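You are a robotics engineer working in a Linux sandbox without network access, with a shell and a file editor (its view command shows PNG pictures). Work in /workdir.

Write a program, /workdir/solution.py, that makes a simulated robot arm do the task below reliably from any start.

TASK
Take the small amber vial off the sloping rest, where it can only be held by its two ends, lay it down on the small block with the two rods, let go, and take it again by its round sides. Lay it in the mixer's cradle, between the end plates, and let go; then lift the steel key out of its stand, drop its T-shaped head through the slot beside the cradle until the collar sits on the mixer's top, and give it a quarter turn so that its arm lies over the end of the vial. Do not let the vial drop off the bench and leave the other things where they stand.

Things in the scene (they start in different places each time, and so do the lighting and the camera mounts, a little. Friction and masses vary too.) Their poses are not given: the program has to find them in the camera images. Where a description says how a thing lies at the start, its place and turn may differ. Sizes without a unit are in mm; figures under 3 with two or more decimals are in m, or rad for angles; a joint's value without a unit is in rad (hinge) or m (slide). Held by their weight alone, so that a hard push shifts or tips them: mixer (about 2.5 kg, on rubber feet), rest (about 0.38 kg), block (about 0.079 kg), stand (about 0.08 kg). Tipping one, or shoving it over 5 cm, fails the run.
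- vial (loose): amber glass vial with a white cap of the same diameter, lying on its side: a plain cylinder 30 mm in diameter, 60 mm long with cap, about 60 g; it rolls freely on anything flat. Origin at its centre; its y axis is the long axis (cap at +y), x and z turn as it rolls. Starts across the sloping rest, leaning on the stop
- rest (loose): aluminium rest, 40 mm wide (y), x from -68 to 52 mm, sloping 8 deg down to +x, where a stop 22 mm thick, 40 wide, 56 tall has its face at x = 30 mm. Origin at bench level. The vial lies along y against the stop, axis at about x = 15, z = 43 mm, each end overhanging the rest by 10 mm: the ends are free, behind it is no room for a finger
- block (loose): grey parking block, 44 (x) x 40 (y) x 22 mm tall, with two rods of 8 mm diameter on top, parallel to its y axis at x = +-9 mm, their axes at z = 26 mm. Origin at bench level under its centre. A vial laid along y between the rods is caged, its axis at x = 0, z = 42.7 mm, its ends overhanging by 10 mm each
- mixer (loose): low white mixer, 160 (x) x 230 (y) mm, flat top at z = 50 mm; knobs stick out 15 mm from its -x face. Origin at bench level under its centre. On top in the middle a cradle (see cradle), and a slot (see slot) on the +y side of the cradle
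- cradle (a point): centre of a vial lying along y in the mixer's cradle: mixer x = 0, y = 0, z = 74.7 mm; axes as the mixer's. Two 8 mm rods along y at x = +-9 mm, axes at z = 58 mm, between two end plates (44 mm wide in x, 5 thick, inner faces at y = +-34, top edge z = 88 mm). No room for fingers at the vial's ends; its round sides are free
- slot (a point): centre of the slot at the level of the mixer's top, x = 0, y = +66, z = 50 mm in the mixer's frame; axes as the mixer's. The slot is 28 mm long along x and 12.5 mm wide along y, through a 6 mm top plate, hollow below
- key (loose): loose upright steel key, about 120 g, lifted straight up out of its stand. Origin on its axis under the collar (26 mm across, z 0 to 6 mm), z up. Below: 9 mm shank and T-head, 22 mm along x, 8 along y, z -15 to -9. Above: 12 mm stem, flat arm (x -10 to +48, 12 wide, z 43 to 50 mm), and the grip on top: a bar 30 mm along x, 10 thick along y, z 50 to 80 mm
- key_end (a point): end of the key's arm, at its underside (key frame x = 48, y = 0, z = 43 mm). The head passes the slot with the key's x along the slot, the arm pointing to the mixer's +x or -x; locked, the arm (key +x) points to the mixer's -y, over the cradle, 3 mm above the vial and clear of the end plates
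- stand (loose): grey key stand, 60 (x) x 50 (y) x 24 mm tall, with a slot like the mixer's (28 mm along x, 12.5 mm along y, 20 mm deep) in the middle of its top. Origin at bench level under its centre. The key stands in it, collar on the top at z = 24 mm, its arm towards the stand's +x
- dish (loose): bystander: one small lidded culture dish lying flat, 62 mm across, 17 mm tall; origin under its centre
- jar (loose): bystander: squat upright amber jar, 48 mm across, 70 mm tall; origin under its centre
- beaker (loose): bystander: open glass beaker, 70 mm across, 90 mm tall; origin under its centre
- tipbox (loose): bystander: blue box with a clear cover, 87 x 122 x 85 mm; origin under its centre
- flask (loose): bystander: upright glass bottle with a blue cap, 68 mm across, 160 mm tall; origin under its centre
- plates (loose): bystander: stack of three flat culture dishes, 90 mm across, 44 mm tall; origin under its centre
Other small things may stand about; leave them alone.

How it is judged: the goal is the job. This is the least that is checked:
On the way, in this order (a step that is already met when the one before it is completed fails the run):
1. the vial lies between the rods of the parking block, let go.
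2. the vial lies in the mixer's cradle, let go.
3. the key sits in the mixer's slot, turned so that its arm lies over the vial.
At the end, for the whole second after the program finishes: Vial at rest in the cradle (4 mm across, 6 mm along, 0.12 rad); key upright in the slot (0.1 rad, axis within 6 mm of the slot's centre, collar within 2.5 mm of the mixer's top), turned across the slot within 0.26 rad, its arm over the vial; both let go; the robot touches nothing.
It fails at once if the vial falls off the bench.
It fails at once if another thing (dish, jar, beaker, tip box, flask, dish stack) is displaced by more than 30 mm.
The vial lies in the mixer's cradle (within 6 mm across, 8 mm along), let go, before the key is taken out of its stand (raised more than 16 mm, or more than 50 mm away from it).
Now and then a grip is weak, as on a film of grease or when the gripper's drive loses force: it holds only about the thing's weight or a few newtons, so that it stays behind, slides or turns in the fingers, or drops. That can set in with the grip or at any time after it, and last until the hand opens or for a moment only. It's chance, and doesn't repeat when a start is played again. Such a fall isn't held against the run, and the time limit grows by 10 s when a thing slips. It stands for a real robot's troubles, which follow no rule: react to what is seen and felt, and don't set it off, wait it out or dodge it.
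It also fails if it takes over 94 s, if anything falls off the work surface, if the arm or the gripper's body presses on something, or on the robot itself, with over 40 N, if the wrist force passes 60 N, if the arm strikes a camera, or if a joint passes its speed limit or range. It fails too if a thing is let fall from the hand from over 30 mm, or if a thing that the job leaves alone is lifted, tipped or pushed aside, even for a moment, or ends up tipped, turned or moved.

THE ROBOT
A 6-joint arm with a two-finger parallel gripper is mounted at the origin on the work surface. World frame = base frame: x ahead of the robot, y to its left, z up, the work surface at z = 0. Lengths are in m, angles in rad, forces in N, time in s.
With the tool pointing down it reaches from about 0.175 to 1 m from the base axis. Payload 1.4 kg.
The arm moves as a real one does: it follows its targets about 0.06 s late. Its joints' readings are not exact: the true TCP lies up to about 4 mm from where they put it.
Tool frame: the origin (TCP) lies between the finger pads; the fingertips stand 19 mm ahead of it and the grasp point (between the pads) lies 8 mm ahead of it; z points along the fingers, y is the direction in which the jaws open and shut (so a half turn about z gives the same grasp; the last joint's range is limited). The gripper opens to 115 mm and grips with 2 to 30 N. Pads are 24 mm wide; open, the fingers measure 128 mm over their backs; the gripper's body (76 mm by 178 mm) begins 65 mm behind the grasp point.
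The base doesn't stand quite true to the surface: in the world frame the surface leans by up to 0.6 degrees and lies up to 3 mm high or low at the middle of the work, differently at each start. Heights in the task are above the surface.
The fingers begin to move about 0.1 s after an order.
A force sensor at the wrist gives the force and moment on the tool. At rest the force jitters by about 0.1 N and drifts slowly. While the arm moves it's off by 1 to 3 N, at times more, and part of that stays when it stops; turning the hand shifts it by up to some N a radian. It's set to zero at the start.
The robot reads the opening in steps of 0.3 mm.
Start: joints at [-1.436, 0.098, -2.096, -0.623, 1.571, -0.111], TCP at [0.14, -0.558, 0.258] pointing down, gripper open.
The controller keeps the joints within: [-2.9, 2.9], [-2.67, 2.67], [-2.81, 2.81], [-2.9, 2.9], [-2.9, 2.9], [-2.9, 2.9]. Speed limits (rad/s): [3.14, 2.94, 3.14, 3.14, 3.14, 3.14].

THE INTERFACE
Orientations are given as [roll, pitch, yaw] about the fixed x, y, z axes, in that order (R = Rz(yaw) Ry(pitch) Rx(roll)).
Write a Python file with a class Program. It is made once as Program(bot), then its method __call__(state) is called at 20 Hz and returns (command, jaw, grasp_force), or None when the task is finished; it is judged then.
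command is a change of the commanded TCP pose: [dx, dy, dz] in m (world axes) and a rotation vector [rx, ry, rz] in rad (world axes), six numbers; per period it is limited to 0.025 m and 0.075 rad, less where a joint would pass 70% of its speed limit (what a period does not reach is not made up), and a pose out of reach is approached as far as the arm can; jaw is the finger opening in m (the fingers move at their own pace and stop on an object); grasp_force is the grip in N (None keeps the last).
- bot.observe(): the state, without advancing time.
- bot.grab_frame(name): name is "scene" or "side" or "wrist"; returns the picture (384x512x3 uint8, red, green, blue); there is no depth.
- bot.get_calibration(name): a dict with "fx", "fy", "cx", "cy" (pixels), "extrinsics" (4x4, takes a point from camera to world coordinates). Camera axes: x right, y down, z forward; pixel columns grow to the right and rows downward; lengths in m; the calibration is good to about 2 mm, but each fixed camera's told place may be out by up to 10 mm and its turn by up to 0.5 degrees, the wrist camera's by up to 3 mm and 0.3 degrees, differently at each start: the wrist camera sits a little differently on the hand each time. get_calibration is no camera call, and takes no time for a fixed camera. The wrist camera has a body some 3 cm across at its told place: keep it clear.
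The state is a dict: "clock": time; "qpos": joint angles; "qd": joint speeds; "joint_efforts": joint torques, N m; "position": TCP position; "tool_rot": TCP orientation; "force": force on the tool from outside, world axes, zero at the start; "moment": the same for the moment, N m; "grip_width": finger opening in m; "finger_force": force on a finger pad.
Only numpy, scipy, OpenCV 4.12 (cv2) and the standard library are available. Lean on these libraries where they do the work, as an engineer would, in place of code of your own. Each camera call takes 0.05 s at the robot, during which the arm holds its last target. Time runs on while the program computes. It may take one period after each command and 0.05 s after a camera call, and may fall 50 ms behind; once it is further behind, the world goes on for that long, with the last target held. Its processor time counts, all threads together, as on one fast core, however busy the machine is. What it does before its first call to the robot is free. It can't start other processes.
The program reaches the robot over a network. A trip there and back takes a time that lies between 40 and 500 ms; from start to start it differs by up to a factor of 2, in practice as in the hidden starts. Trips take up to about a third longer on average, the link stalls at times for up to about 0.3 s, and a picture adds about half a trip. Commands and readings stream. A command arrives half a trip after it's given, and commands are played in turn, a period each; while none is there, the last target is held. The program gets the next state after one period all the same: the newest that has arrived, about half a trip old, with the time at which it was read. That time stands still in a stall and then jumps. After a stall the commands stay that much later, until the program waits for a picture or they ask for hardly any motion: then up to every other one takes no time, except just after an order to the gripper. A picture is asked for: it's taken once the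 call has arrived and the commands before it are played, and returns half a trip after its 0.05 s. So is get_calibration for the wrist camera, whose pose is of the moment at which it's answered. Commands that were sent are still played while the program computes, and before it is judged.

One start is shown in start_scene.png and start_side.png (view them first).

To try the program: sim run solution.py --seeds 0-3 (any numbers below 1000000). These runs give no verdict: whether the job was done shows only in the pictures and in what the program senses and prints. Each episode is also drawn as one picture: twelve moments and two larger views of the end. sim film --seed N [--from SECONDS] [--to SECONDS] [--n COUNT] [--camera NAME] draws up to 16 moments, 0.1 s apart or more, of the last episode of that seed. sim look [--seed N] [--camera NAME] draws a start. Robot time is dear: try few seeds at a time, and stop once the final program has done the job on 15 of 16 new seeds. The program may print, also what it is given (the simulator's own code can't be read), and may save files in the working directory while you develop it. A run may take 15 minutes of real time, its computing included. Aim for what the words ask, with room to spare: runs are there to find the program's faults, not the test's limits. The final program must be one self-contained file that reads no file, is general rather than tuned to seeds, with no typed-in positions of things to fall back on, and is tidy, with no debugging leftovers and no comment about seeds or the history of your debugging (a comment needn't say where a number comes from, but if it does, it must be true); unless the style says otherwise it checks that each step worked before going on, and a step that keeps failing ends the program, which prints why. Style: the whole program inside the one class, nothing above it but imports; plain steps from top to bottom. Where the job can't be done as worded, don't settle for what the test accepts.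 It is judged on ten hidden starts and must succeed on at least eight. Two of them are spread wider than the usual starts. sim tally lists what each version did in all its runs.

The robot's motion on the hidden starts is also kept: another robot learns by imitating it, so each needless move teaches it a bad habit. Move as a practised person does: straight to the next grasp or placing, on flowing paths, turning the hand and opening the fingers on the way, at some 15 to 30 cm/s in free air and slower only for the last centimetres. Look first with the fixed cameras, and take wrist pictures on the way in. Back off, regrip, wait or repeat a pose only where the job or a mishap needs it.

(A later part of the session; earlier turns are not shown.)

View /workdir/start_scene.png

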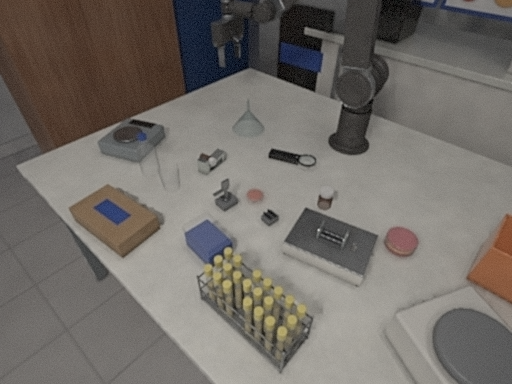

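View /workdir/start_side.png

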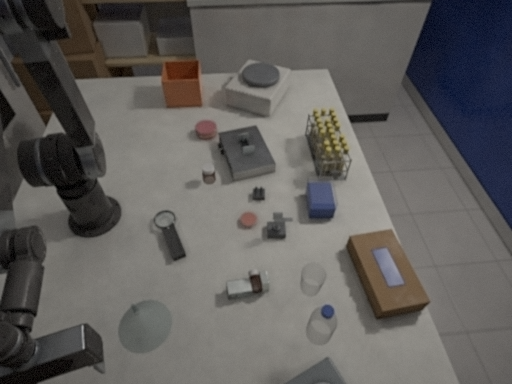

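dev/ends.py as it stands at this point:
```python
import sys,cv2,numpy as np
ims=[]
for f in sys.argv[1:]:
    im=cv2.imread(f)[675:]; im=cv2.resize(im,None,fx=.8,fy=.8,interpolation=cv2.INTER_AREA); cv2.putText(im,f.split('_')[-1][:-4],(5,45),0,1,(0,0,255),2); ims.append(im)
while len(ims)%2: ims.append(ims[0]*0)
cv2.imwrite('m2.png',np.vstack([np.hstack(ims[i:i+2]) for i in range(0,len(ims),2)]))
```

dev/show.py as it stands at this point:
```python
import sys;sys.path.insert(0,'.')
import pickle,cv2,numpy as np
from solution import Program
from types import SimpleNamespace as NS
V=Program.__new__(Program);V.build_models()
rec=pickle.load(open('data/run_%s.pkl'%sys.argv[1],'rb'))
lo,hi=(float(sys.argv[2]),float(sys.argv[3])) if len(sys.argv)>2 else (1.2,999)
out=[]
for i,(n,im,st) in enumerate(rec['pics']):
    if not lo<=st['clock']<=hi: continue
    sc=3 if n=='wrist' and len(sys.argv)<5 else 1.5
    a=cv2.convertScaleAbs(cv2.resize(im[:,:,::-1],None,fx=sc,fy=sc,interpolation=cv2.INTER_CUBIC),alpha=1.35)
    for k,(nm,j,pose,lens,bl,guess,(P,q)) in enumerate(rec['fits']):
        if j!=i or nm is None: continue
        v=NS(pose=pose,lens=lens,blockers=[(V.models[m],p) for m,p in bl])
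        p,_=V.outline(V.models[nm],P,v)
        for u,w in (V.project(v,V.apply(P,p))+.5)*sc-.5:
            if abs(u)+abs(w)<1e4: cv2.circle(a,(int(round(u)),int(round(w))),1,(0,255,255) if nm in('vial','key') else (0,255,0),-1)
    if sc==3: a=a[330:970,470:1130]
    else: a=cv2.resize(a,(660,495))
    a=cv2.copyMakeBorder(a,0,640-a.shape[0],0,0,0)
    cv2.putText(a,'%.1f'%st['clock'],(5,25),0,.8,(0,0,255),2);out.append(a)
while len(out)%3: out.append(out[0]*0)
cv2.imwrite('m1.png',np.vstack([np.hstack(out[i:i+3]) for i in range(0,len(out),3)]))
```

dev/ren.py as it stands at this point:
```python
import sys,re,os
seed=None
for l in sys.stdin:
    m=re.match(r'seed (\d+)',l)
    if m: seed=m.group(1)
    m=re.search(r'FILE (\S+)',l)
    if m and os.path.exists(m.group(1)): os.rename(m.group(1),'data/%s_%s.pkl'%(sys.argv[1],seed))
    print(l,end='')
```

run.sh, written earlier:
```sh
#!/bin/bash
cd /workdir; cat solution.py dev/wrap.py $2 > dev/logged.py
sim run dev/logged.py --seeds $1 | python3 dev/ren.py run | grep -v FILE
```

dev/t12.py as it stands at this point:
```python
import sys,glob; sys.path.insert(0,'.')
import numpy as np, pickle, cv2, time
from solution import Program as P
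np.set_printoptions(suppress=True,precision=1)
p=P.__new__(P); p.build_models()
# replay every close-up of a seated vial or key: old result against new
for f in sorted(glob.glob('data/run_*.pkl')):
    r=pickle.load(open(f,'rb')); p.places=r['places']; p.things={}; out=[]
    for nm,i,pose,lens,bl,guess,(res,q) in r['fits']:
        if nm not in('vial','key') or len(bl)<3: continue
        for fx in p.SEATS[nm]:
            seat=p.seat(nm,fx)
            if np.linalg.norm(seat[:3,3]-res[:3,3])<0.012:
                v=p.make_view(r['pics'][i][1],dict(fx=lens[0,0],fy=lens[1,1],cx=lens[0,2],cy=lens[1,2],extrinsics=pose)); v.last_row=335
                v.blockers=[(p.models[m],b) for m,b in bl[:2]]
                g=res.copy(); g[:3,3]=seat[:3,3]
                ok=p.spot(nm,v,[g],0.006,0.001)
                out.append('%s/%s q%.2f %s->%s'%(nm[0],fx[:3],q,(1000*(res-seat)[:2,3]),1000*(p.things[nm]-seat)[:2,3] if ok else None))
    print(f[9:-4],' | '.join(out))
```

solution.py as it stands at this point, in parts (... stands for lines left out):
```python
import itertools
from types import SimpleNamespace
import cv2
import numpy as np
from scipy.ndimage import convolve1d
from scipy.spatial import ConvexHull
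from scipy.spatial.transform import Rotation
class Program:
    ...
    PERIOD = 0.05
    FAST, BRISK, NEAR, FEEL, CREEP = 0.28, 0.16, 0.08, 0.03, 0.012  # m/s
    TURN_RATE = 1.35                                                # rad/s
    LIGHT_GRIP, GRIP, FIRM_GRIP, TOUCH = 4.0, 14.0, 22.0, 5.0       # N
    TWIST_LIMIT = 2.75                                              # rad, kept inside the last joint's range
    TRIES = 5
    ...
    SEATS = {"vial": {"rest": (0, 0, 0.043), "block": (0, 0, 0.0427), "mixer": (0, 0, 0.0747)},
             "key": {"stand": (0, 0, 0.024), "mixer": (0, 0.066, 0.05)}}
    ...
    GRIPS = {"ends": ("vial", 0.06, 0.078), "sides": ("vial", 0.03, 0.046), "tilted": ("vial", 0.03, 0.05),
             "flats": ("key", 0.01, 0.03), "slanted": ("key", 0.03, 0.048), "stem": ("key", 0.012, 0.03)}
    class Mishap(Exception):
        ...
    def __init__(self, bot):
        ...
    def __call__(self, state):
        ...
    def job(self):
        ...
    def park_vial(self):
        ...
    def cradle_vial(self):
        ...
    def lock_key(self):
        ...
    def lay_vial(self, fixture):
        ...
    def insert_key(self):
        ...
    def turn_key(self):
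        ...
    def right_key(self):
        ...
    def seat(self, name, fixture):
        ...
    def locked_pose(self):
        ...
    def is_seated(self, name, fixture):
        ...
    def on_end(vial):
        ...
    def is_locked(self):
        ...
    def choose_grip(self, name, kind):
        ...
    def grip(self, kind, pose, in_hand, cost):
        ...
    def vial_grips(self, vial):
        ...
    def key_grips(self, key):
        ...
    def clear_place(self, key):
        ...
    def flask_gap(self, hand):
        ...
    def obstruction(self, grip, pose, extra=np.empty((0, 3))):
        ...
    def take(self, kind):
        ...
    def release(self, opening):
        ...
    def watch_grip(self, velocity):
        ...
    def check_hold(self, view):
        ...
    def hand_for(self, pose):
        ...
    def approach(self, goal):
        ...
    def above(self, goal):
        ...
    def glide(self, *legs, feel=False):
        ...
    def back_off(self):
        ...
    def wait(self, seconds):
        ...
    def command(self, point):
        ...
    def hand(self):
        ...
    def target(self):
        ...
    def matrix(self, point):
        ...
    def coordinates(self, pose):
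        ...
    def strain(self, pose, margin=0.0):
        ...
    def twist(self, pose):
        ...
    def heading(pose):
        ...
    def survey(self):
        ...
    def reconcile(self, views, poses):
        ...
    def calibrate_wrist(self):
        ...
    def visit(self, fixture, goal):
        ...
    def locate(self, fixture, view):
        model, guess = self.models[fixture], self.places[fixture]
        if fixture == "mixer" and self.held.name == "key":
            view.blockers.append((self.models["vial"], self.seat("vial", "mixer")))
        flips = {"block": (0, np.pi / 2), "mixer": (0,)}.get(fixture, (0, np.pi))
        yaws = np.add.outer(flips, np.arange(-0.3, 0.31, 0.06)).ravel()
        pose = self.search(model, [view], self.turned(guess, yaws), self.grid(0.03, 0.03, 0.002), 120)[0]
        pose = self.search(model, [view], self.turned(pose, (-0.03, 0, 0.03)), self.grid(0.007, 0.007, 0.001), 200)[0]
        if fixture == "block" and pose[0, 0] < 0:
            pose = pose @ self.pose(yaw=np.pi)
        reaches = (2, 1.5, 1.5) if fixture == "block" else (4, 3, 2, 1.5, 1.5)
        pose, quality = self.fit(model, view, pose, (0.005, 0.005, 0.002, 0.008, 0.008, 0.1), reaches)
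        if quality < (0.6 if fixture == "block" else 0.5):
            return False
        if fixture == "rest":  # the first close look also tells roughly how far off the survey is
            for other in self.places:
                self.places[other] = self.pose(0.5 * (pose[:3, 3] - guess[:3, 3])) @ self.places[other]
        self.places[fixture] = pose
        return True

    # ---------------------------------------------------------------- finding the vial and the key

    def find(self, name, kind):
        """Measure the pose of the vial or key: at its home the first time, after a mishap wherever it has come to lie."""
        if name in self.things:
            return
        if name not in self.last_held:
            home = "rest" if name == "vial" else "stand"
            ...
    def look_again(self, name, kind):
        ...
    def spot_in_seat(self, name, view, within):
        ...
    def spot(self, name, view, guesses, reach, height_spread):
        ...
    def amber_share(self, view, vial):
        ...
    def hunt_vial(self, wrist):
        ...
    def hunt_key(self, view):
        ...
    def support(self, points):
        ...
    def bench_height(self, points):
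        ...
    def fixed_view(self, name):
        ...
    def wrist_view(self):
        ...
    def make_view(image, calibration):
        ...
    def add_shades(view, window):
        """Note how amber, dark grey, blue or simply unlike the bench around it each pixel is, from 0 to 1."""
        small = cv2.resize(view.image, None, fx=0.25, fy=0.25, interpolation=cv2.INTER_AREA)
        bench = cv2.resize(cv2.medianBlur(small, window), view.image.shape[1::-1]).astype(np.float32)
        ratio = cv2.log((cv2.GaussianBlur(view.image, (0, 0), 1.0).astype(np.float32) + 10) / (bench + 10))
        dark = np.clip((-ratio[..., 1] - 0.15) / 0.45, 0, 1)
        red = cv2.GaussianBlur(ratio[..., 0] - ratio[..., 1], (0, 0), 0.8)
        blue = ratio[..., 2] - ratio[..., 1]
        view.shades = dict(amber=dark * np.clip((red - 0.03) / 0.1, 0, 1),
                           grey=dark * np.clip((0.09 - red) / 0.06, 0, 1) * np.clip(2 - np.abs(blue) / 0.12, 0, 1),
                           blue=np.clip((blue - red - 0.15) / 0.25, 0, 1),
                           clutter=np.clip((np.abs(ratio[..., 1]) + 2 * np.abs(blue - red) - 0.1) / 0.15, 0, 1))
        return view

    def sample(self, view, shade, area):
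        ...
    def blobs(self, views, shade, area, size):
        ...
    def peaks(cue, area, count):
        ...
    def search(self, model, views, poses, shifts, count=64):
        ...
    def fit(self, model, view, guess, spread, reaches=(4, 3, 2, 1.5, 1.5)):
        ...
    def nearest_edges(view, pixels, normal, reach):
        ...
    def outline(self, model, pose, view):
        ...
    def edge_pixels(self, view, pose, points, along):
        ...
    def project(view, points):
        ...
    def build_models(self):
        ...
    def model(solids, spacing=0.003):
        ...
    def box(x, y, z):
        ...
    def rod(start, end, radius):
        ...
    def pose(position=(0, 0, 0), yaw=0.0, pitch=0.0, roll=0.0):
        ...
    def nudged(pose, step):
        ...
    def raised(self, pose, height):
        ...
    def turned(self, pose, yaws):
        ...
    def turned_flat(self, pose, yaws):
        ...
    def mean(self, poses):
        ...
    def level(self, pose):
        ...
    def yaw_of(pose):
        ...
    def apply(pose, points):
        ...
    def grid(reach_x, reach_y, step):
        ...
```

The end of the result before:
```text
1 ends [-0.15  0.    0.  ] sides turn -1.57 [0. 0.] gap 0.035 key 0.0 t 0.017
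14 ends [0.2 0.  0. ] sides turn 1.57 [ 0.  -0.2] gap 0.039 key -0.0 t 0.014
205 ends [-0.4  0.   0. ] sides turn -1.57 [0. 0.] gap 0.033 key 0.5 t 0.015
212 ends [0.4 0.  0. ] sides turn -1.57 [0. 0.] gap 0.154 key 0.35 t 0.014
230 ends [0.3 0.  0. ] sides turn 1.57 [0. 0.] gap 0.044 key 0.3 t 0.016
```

```bash
cd /workdir && sim run solution.py --seeds 105,205 | tee dev/o.txt; sim run solution.py --seeds 108-111 | tee -a dev/o.txt; python3 dev/ends.py $(grep -o '/workdir/pics/[^ ]*png' dev/o.txt); sim tally | tail -3
```

View /workdir/m2.png

```text
seed 105: ran (26.87 s, 0.72 s of it while the program computed)
  peaks (forces smoothed over 0.04 s; joint_speed as a share of its limit): {'wrist_N': 9.39, 'joint_speed': 0.43}
seed 205: ran (47.43 s, 1.25 s of it while the program computed)
  peaks (forces smoothed over 0.04 s; joint_speed as a share of its limit): {'wrist_N': 19.55, 'joint_speed': 0.51}
  printed:
    10.9 s, cradle_vial: the fingers closed to 0 mm on the vial
    17.0 s, cradle_vial: a finger met something on the way down to the vial
    22.1 s, cradle_vial: a finger met something on the way down to the vial
    27.5 s, cradle_vial: a finger met something on the way down to the vial
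seed 105 drawn, picture: /workdir/pics/film_121_105.png
seed 205 drawn, picture: /workdir/pics/film_121_205.png
2 run
seed 108: ran (30.89 s, 0.65 s of it while the program computed)
  peaks (forces smoothed over 0.04 s; joint_speed as a share of its limit): {'wrist_N': 9.43, 'joint_speed': 0.43}
  printed:
    19.8 s, lock_key: the key slipped out of the fingers
seed 109: ran (28.11 s, 0.62 s of it while the program computed)
  peaks (forces smoothed over 0.04 s; joint_speed as a share of its limit): {'wrist_N': 9.35, 'joint_speed': 0.43}
seed 110: ran (28.12 s, 0.75 s of it while the program computed)
  peaks (forces smoothed over 0.04 s; joint_speed as a share of its limit): {'wrist_N': 2.51, 'joint_speed': 0.43}
seed 111: ran (26.14 s, 0.86 s of it while the program computed)
  peaks (forces smoothed over 0.04 s; joint_speed as a share of its limit): {'wrist_N': 19.03, 'joint_speed': 0.43}
seed 108 drawn, picture: /workdir/pics/film_125_108.png
seed 109 drawn, picture: /workdir/pics/film_125_109.png
seed 110 drawn, picture: /workdir/pics/film_125_110.png
seed 111 drawn, picture: /workdir/pics/film_125_111.png
4 run
version 13, dev/logged.py: 2 runs, on seeds 20-21; peak wrist force 14 N, highest fall 78 mm, largest shift of a thing to be left alone 8 mm
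version 14, solution.py: 8 runs, on seeds 100-107; peak wrist force 12 N, highest fall 0 mm, largest shift of a thing to be left alone 3 mm
version 15, solution.py as it stands: 6 runs, on seeds 105,108-111,205; peak wrist force 20 N, highest fall 8 mm, largest shift of a thing to be left alone 24 mm
```

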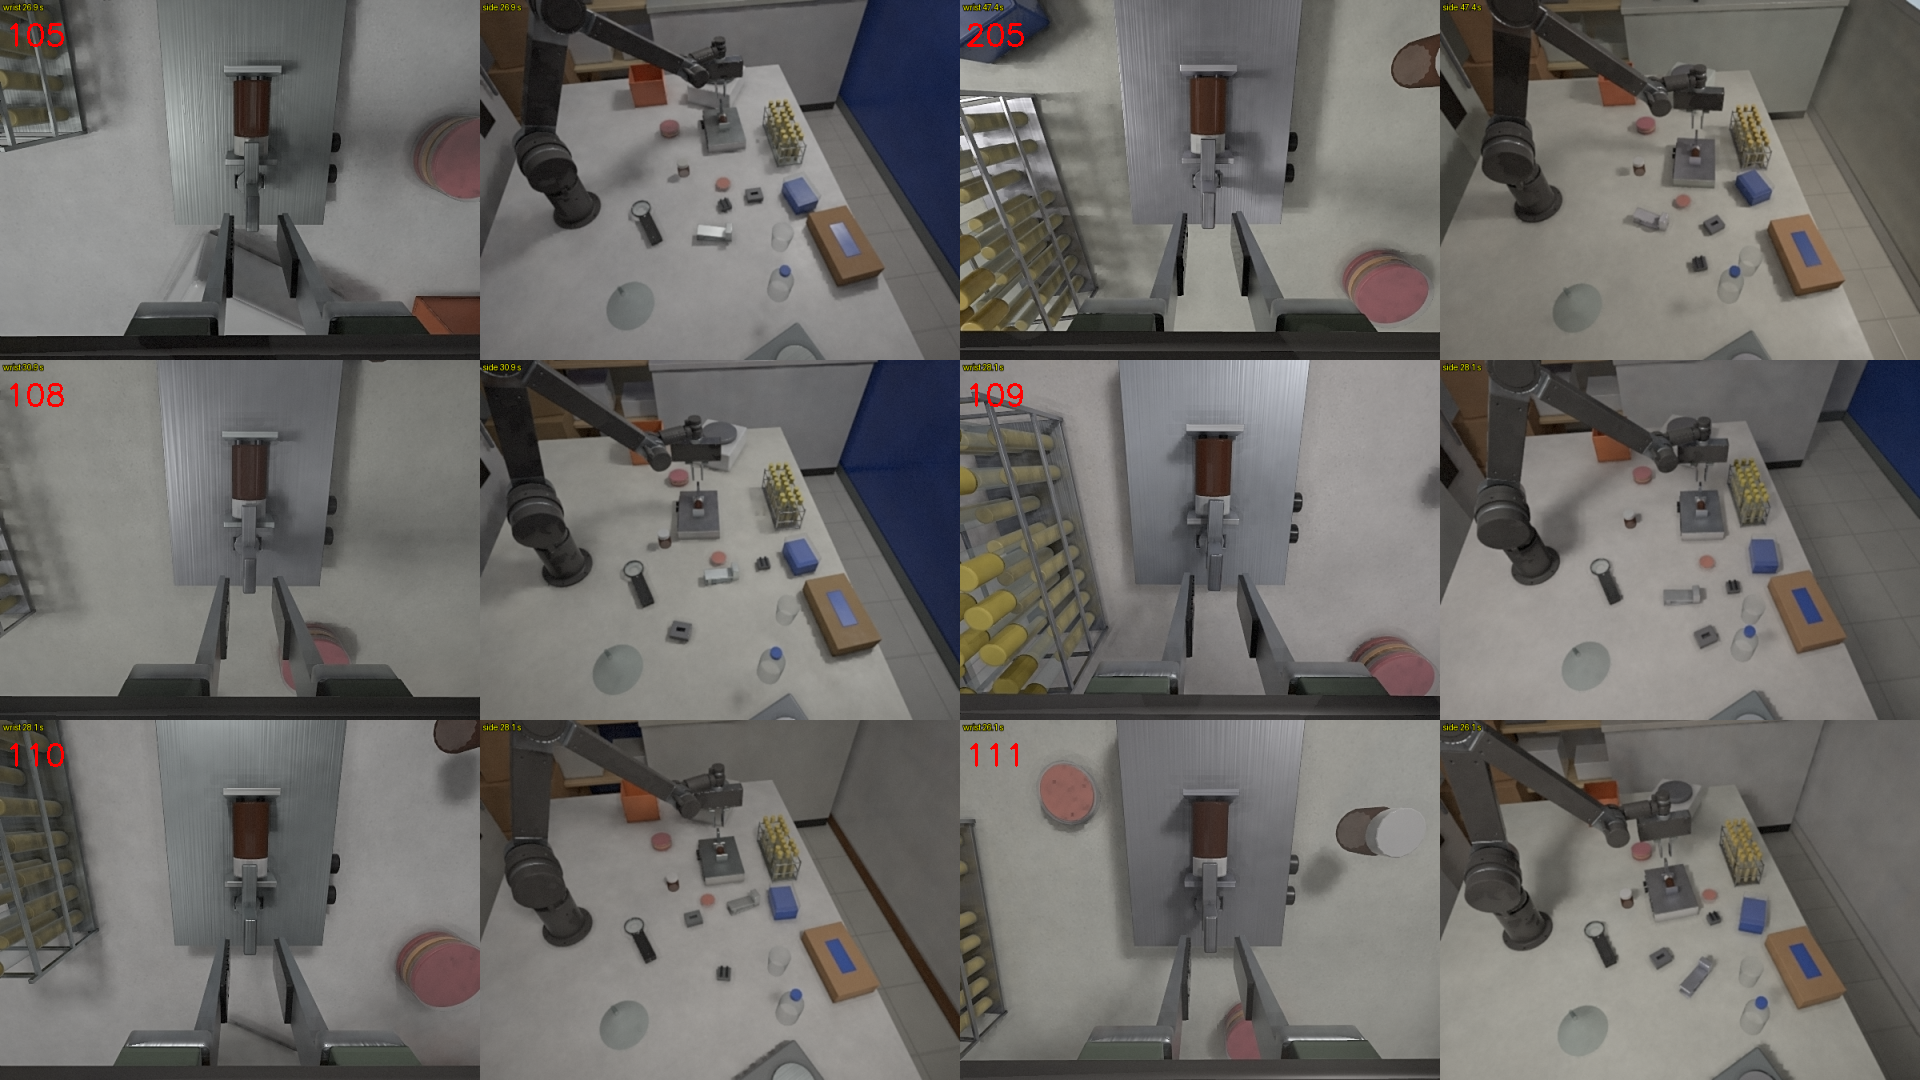

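```bash
cd /workdir && sim film --seed 205 --from 6.5 --to 18.5 --n 16 --camera wrist; sim film --seed 205 --from 6.5 --to 18.5 --n 16 --camera side
```

```text
picture: /workdir/pics/part_0_205.png
picture: /workdir/pics/part_1_205.png
```

View /workdir/pics/part_0_205.png

View /workdir/pics/part_1_205.png

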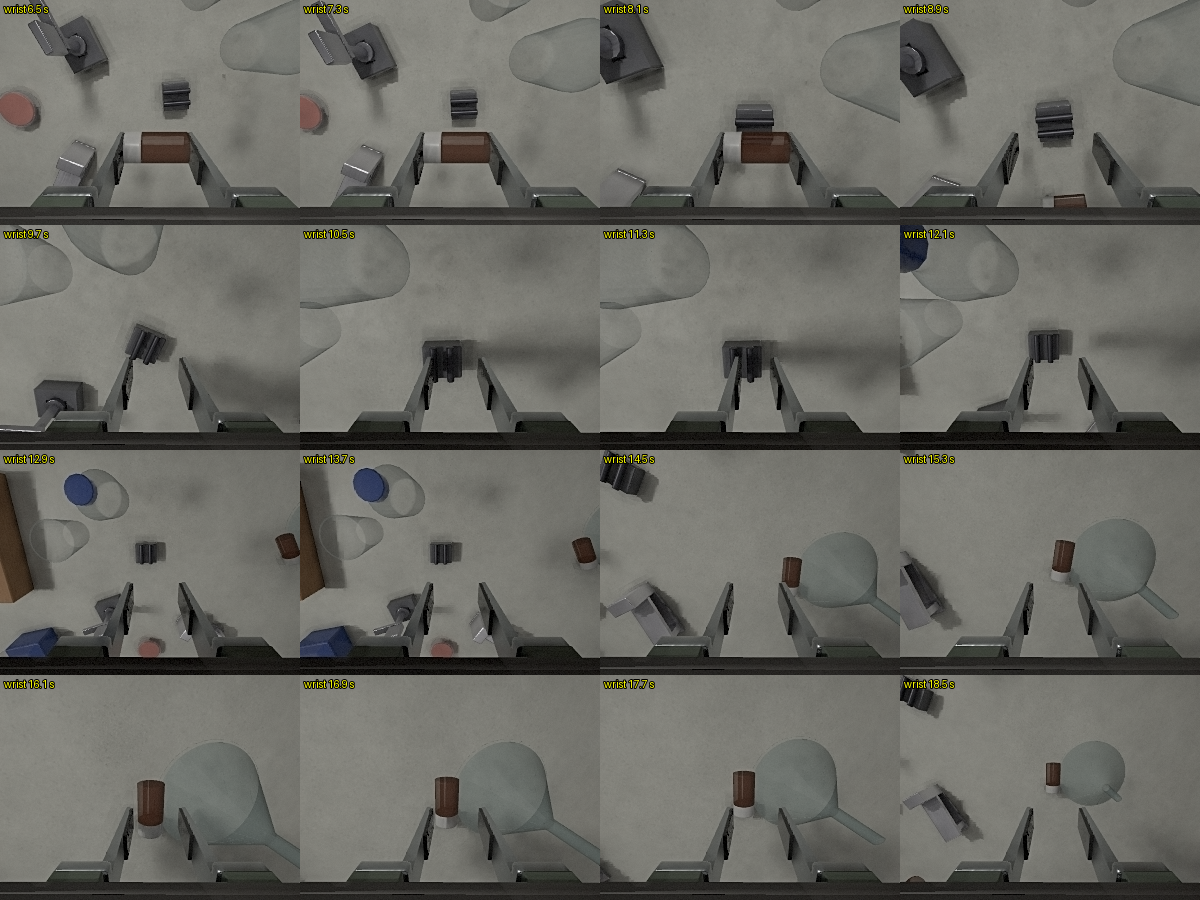

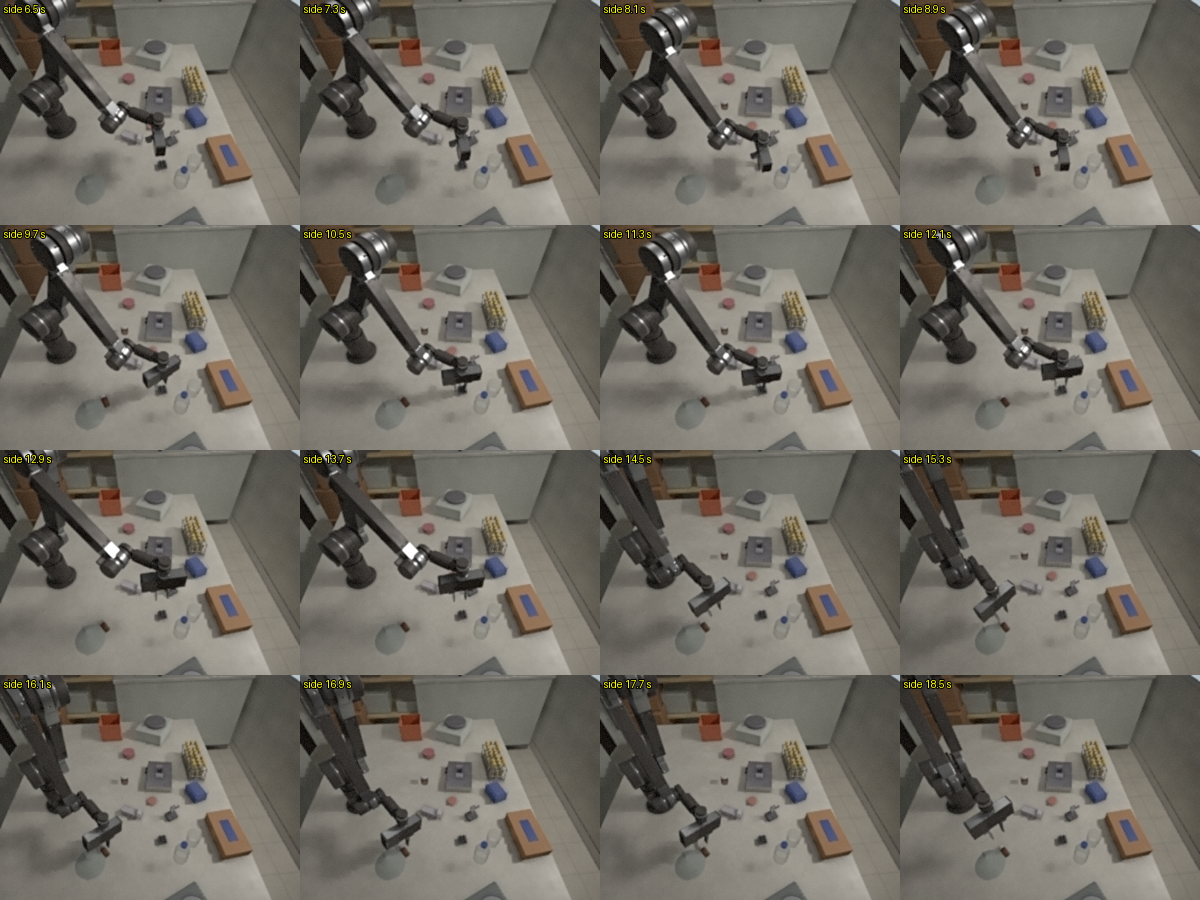

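```bash
cd /workdir && cat > dev/inj_stop.py <<'E'
    def cradle_vial(s):
        s.script = iter(())
        yield s.command(s.aim)
E
dev/run.sh 205 dev/inj_stop.py; python3 dev/show.py 205 3 10
```

View /workdir/m1.png

```text
seed 205: ran (32.59 s, 0.89 s of it while the program computed)
  peaks (forces smoothed over 0.04 s; joint_speed as a share of its limit): {'wrist_N': 8.92, 'joint_speed': 0.37}
  printed:
      3.63 rest True q=0.69 [ 4.4  4.9 -1.1] [-0.1 -0.1 -1. ]
      3.63 spot vial True q=0.85 a=-1.00 at [ 438. -129.   42.] [-0.2  0.1 -0.1] [ 0.1  0.  -0.2]
      3.63 take vial ends cost 0.00 ypr [-0.42 -0.   -0.  ]
    5.8 s, park_vial: the grip on the vial is weak
      6.19 spot vial True q=0.88 a=-1.00 at [ 438. -129.   42.] [0.4 0.1 0.4] [ 0.   0.  -0.2]
      6.19 take vial ends cost 0.00 ypr [-0.42 -0.   -0.  ]
      8.78 hold 0.90 0.89 [ 0.4 -0.2 -0. ] [-0. -0. -0.]
      8.78 block True q=0.72 [-9.5 -0.8 -0.2] [ 0.  -0.2  3.7]
      10.30 spot vial False q=0.47 a=0.99 at [ 552. -303.   44.] [-3.6  0.3  0. ] [-0.  -0.  -1.6]
    10.3 s, park_vial: the vial does not lie between the rods of the block
      10.57 spot vial False q=0.29 a=0.00 at [ 560. -298.   42.] [6.3 3.6 0. ] [ 0.  -0.   0.1]
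      12.11 spot vial False q=0.45 a=0.00 at [ 558. -299.   42.] [ 4.2  2.6 -0. ] [ 0.1 -0.   2.6]
      14.28 spot vial True q=0.87 a=-1.00 at [ 277. -339.   14.] [ 6.  -0.4 -0.9] [ 0.  -0.   5.8]
      14.28 take vial ends cost 0.16 ypr [ 0.69 -0.    0.  ]
      19.02 hold 0.90 0.90 [ 0.  -0.2 -0.1] [-0. -0. -0.]
      19.02 block True q=0.78 [ 2.1 -0.9  0.5] [-0.   0.2  0.2]
      20.55 spot vial False q=0.48 a=1.00 at [ 554. -304.   45.] [-4.8 -0.2  0.1] [-0.1 -0.  -1.2]
    20.6 s, park_vial: the vial does not lie between the rods of the block
      20.83 spot vial False q=0.31 a=0.00 at [ 555. -306.   42.] [-1.7 -3.2 -0. ] [  0.    0.  179.8]
      22.49 spot vial False q=0.51 a=0.00 at [ 559. -300.   43.] [2.2 2.4 0.1] [ 0.1 -0.   1.8]
      24.88 spot vial True q=0.83 a=-1.00 at [ 274. -336.   15.] [ 5.7 -0.7 -0.8] [ 0.  -0.  17.1]
      24.88 take vial ends cost 0.20 ypr [ 0.69 -0.    0.  ]
      29.61 hold 0.83 0.83 [-0.8 -0.1 -1.3] [-0.  0. -0.]
      29.61 block True q=0.77 [ 1.1 -1.   0.6] [-0.   0.1 -0.1]
      31.18 spot vial True q=0.54 a=-1.00 at [ 556. -304.   44.] [-3.2 -0.9 -0.1] [-0.  -0.  -1.5]
seed 205 drawn, picture: /workdir/pics/film_126_205.png
1 run
```

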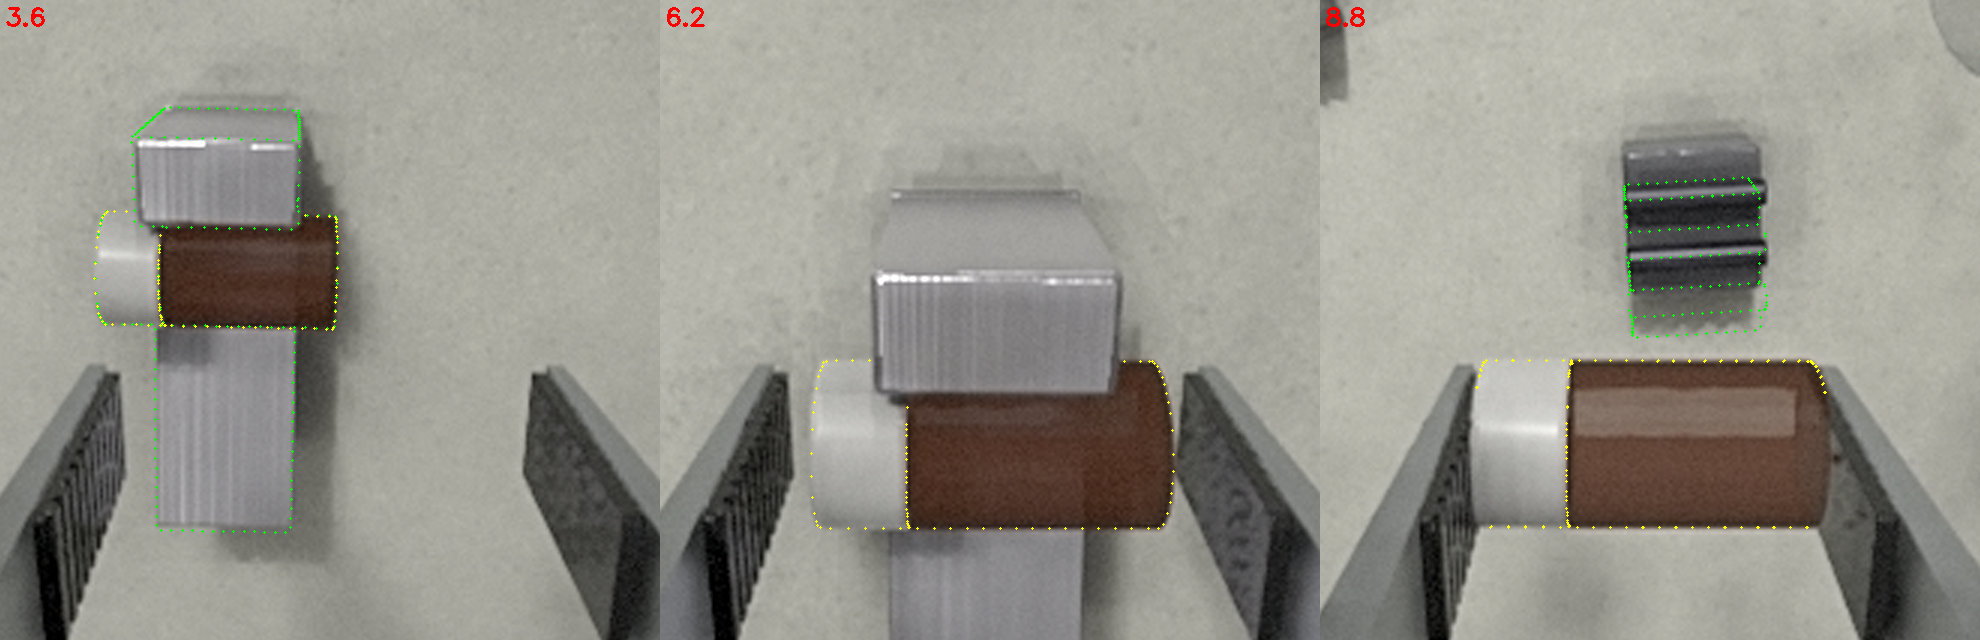

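```bash
cd /workdir && cat > dev/inj_blk.py <<'E'
    def job(s):
        s.survey(); s.calibrate_wrist(); s.jaw = 0.06
        goal = s.seat('vial', 'block') @ s.inverse(s.pose((0, 0, 0.011), roll=np.pi))
        view = yield from s.approach(goal)
        s.locate('block', view)
E
cat solution.py dev/wrap.py dev/inj_blk.py > dev/logged.py; sim run dev/logged.py --seeds 206-229 | python3 dev/ren.py blk | grep -E 'block|stopped|Error'
```

```text
      4.05 block True q=0.73 [ 4.3 -0.  -0.5] [-0.  -0.1 -2.1]
      3.27 block True q=0.78 [3.9 4.8 0. ] [-0.   0.1  7.6]
      3.91 block True q=0.74 [-8.   1.1  1. ] [-0.   0.1 -4.6]
      4.33 block True q=0.79 [ 6.3 -0.8  1.5] [-0.  -0.  -5.1]
      3.72 block False q=0.50 [0. 0. 0.] [ 0.  0. -0.]
      3.26 block True q=0.80 [ 7.1  2.6 -1.7] [-0.   0.1  0.7]
      3.17 block True q=0.79 [13.3  1.   2.2] [-0.  -0.1  0.5]
      4.01 block True q=0.71 [4.7 4.8 1. ] [-0.  -0.1 -5.3]
      3.38 block True q=0.78 [-1.7 -9.7 -0.7] [ 0.  -0.1  1.6]
      4.27 block True q=0.85 [  1.9 -12.1  -1.9] [ 0.  -0.1  2.1]
      3.88 block True q=0.78 [ 5.2 13.2  1.1] [-0.1 -0.1 -2.8]
      3.52 block True q=0.81 [-1.  -9.1  0.2] [-0.  -0.1 -5.2]
      3.61 block True q=0.75 [ 9.8 -4.8 -0.1] [-0.1 -0.1  2.6]
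      3.06 block True q=0.87 [-0.3 -8.5 -2.2] [-0.  -0.2  1.8]
      3.40 block True q=0.88 [-0.2 -0.4 -2.2] [-0.  -0.1  6.7]
      3.71 block True q=0.78 [ 1.4 10.  -1. ] [-0.  -0.  -1.5]
      3.45 block True q=0.78 [ 2.5 11.6  0.5] [-0.  -0.1 -3.2]
      3.84 block True q=0.83 [ 3.6  1.  -0.1] [ 0.  -0.1 -1.3]
      3.87 block True q=0.74 [ 8.6 -6.3 -0.3] [-0.  -0.1 -0.9]
      3.75 block True q=0.79 [-1.3 -2.1 -0.7] [-0.  -0.2  3.9]
      4.32 block True q=0.82 [ 9.2 -2.1  1.2] [ 0.  -0.   4.7]
      3.68 block True q=0.76 [16.8  1.4  2.1] [-0.  -0.  -1.9]
      4.40 block True q=0.76 [ 6.8 11.2 -0.1] [-0.1 -0.2  0.6]
      4.18 block True q=0.85 [-7.9  1.5 -1.6] [-0.  -0.1  4.1]
```

```bash
cd /workdir && python3 - <<'E'
s=open('solution.py').read()
def rep(a,b,n=1):
    global s
    assert s.count(a)==n,(a,s.count(a))
    s=s.replace(a,b)
rep('''        pose = self.search(model, [view], self.turned(guess, yaws), self.grid(0.03, 0.03, 0.002), 120)[0]
        pose = self.search(model, [view], self.turned(pose, (-0.03, 0, 0.03)), self.grid(0.007, 0.007, 0.001), 200)[0]
''','''        start, reach = (self.dark_block(view, guess), 0.003) if fixture == "block" else (guess, 0.03)
        pose = self.search(model, [view], self.turned(start, yaws), self.grid(reach, reach, min(reach / 3, 0.002)), 120)[0]
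        pose = self.search(model, [view], self.turned(pose, (-0.03, 0, 0.03)), self.grid(reach / 5, reach / 5, reach / 30), 200)[0]
''')
rep('''    # ---------------------------------------------------------------- finding the vial and the key
''','''    def dark_block(self, view, guess):
        """Shadows can pass for the block's edges, so first find where its silhouette is darkest against the surroundings."""
        corners = self.project(view, self.apply(guess, self.box((-22, 22), (-20, 20), (0, 22))))
        outline = cv2.convexHull(np.int32(np.round(corners - self.project(view, guess[:3, 3]))) + 90)
        inside = cv2.fillConvexPoly(np.zeros((181, 181), np.float32), outline, 1)
        rim = cv2.dilate(inside, np.ones((13, 13))) - inside
        shades = self.add_shades(view, 61).shades
        shades["silhouette"] = cv2.filter2D(shades["black"], -1, inside / inside.sum() - rim / rim.sum())
        shifts = self.grid(0.035, 0.035, 0.001)
        return self.pose(self.peaks(self.sample(view, "silhouette", shifts + guess[:3, 3]), shifts, 1)[0][0]) @ guess

    # ---------------------------------------------------------------- finding the vial and the key
''')
rep('''                           blue=np.clip(''','''                           black=np.clip(-ratio[..., 1], 0, 0.9) * np.clip((0.25 - red) / 0.1, 0, 1),
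                           blue=np.clip(''')
open('solution.py','w').write(s)
E
cat > dev/t15.py <<'E'
import sys,glob; sys.path.insert(0,'.')
import numpy as np, pickle, cv2, time
from solution import Program as P
np.set_printoptions(suppress=True,precision=1)
p=P.__new__(P); p.build_models(); ims=[]; rng=np.random.default_rng(0)
fit=p.fit; Q=[]
def f2(*a): r=fit(*a); Q.append(r); return r
p.fit=f2
for f in sorted(glob.glob('data/run_*.pkl'))+sorted(glob.glob('data/blk_*.pkl')):
    r=pickle.load(open(f,'rb'))
    for nm,i,pose,lens,bl,guess,(res,q) in r['fits']:
        if nm!='block' or not bl: continue
        v=p.make_view(r['pics'][i][1],dict(fx=lens[0,0],fy=lens[1,1],cx=lens[0,2],cy=lens[1,2],extrinsics=pose)); v.last_row=335
        v.blockers=[(p.models[m],b) for m,b in bl]; out=[]; sil=[]
        for k in range(4):
            g=p.level(res)@p.pose((*rng.uniform(-.014,.014,2),0),rng.uniform(-.15,.15)); p.places={'block':g}
            t=time.process_time(); ok=p.locate('block',v); t=time.process_time()-t; n,nq=Q[-1]; out.append(1000*(np.linalg.inv(res)@n)[:2,3]); sil.append(1000*(np.linalg.inv(n)@p.dark_block(v,g))[:2,3])
        out=np.array(out); print(f[5:-4],'q %.2f->%.2f'%(q,nq),'new-old',out.mean(0),'spread',np.ptp(out,axis=0),'sil-new',np.mean(sil,0),'t%.2f'%t)
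        c=p.project(v,n[:3,3]).astype(int)+(0,8); a=cv2.resize(cv2.getRectSubPix(v.image,(120,120),(float(c[0]),float(c[1]))),None,fx=2,fy=2)[...,::-1].copy()
        for u in (p.project(v,p.apply(n,p.outline(p.models['block'],n,v)[0]))-c+60)*2: cv2.circle(a,tuple(int(x) for x in u.round()),1,(0,255,0),-1)
        cv2.putText(a,f[5:-4],(3,15),0,.5,(0,0,255),1); ims.append(a); break
while len(ims)%8: ims.append(ims[0]*0)
cv2.imwrite('m1.png',np.vstack([np.hstack(ims[i:i+8]) for i in range(0,len(ims),8)]))
E
python3 dev/t15.py
```

View /workdir/m1.png

```text
run_0 q 0.86->0.74 new-old [3.5 0.4] spread [6.2 0.1] sil-new [ 1.9 -1.8] t0.04
run_1 q 0.77->0.77 new-old [0.3 0.3] spread [0. 0.] sil-new [ 1.3 -1.1] t0.04
run_11 q 0.73->0.83 new-old [-5.1 -0.4] spread [0. 0.] sil-new [3.1 0.4] t0.04
run_13 q 0.88->0.84 new-old [0.6 0.3] spread [0. 0.] sil-new [-0.3 -0.8] t0.04
run_14 q 0.85->0.81 new-old [0.5 0.3] spread [0. 0.] sil-new [-3.3 -0.8] t0.04
run_15 q 0.73->0.73 new-old [-0.2 -0. ] spread [0. 0.] sil-new [0.8 0.6] t0.04
run_18 q 0.79->0.81 new-old [ 0.1 -0. ] spread [0.1 0. ] sil-new [ 3.4 -1.2] t0.04
run_2 q 0.77->0.81 new-old [-0.5  0. ] spread [0. 0.] sil-new [ 3.1 -1.6] t0.04
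run_20 q 0.79->0.79 new-old [-0.  0.] spread [0. 0.] sil-new [ 2.4 -0.2] t0.04
run_205 q 0.72->0.74 new-old [8.7 0.1] spread [0.  0.1] sil-new [-2.6 -0.8] t0.04
run_21 q 0.80->0.80 new-old [ 0.2 -0. ] spread [0. 0.] sil-new [-2.9 -0.6] t0.03
run_29 q 0.75->0.79 new-old [ 0.1 -0. ] spread [0. 0.] sil-new [-1.9 -0.4] t0.04
run_3 q 0.81->0.82 new-old [0.2 0.1] spread [0. 0.] sil-new [-4.  -0.5] t0.04
run_4 q 0.72->0.80 new-old [-3.4  0.2] spread [0. 0.] sil-new [ 0.7 -0.6] t0.04
run_40 q 0.85->0.85 new-old [0. 0.] spread [0. 0.] sil-new [ 1.9 -1.2] t0.04
run_5 q 0.77->0.68 new-old [3.3 0.5] spread [0. 0.] sil-new [ 2.  -1.6] t0.04
run_7 q 0.79->0.78 new-old [-4.2 -0.5] spread [10.1  1. ] sil-new [ 0.5 -2.1] t0.04
run_8 q 0.83->0.84 new-old [-0.2 -0.1] spread [0. 0.] sil-new [ 3.3 -0.2] t0.04
blk_206 q 0.73->0.73 new-old [-0.1 -0. ] spread [0. 0.] sil-new [ 1.2 -0.8] t0.03
blk_207 q 0.78->0.67 new-old [ 3.3 -0. ] spread [6.7 0.1] sil-new [0.8 0.9] t0.04
blk_208 q 0.74->0.76 new-old [ 3.8 -0. ] spread [0.2 0. ] sil-new [ 2.9 -0.2] t0.03
blk_209 q 0.79->0.77 new-old [-0.4 -0.1] spread [0.3 0.1] sil-new [-3.4 -0.5] t0.03
blk_210 q 0.50->0.67 new-old [ 2.5 -4.7] spread [4.5 6.1] sil-new [-1.9 -0.5] t0.03
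blk_211 q 0.80->0.81 new-old [-0.2  0. ] spread [0. 0.] sil-new [0.9 0.4] t0.03
blk_212 q 0.79->0.80 new-old [ 0.2 -0. ] spread [0.  0.1] sil-new [-3.3 -0.5] t0.04
blk_213 q 0.71->0.64 new-old [-1.6 -0. ] spread [5.1 0.1] sil-new [-3.1  0.7] t0.04
blk_214 q 0.78->0.78 new-old [-0.2 -0.1] spread [0.  0.1] sil-new [-0.3  0.1] t0.03
blk_215 q 0.85->0.85 new-old [-0.2  0. ] spread [0. 0.] sil-new [ 0.5 -0.7] t0.03
blk_216 q 0.78->0.79 new-old [ 0.3 -0.1] spread [0.1 0.1] sil-new [0.2 0.3] t0.03
blk_217 q 0.81->0.81 new-old [0.2 0.1] spread [0.3 0.1] sil-new [4.6 0.7] t0.03
blk_218 q 0.75->0.75 new-old [-0. -0.] spread [0. 0.] sil-new [0.1 0.1] t0.03
blk_219 q 0.87->0.87 new-old [-0.3  0. ] spread [0. 0.] sil-new [2.1 0.1] t0.03
blk_220 q 0.88->0.89 new-old [-0.3  0. ] spread [0. 0.] sil-new [-0.3  1.3] t0.03
blk_221 q 0.78->0.78 new-old [-0.1  0. ] spread [0. 0.] sil-new [-0.1  0.3] t0.03
blk_222 q 0.78->0.78 new-old [ 0.1 -0. ] spread [0. 0.] sil-new [-1.  -0.9] t0.03
blk_223 q 0.83->0.83 new-old [ 0. -0.] spread [0. 0.] sil-new [ 0.1 -0.5] t0.03
blk_224 q 0.74->0.72 new-old [-4.5  0.2] spread [0.  0.2] sil-new [-3.1 -1.4] t0.04
blk_225 q 0.79->0.79 new-old [-0.2  0.1] spread [0.1 0.2] sil-new [ 0.5 -0.7] t0.03
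blk_226 q 0.82->0.83 new-old [ 0.1 -0. ] spread [0. 0.] sil-new [-1.3  0.7] t0.04
blk_227 q 0.76->0.78 new-old [0.3 0.1] spread [0. 0.] sil-new [-2.2  0.6] t0.03
blk_228 q 0.76->0.76 new-old [-0.  0.] spread [0. 0.] sil-new [0.2 1.4] t0.03
blk_229 q 0.85->0.85 new-old [-0.3  0.1] spread [0. 0.] sil-new [ 2.4 -1.3] t0.03
```

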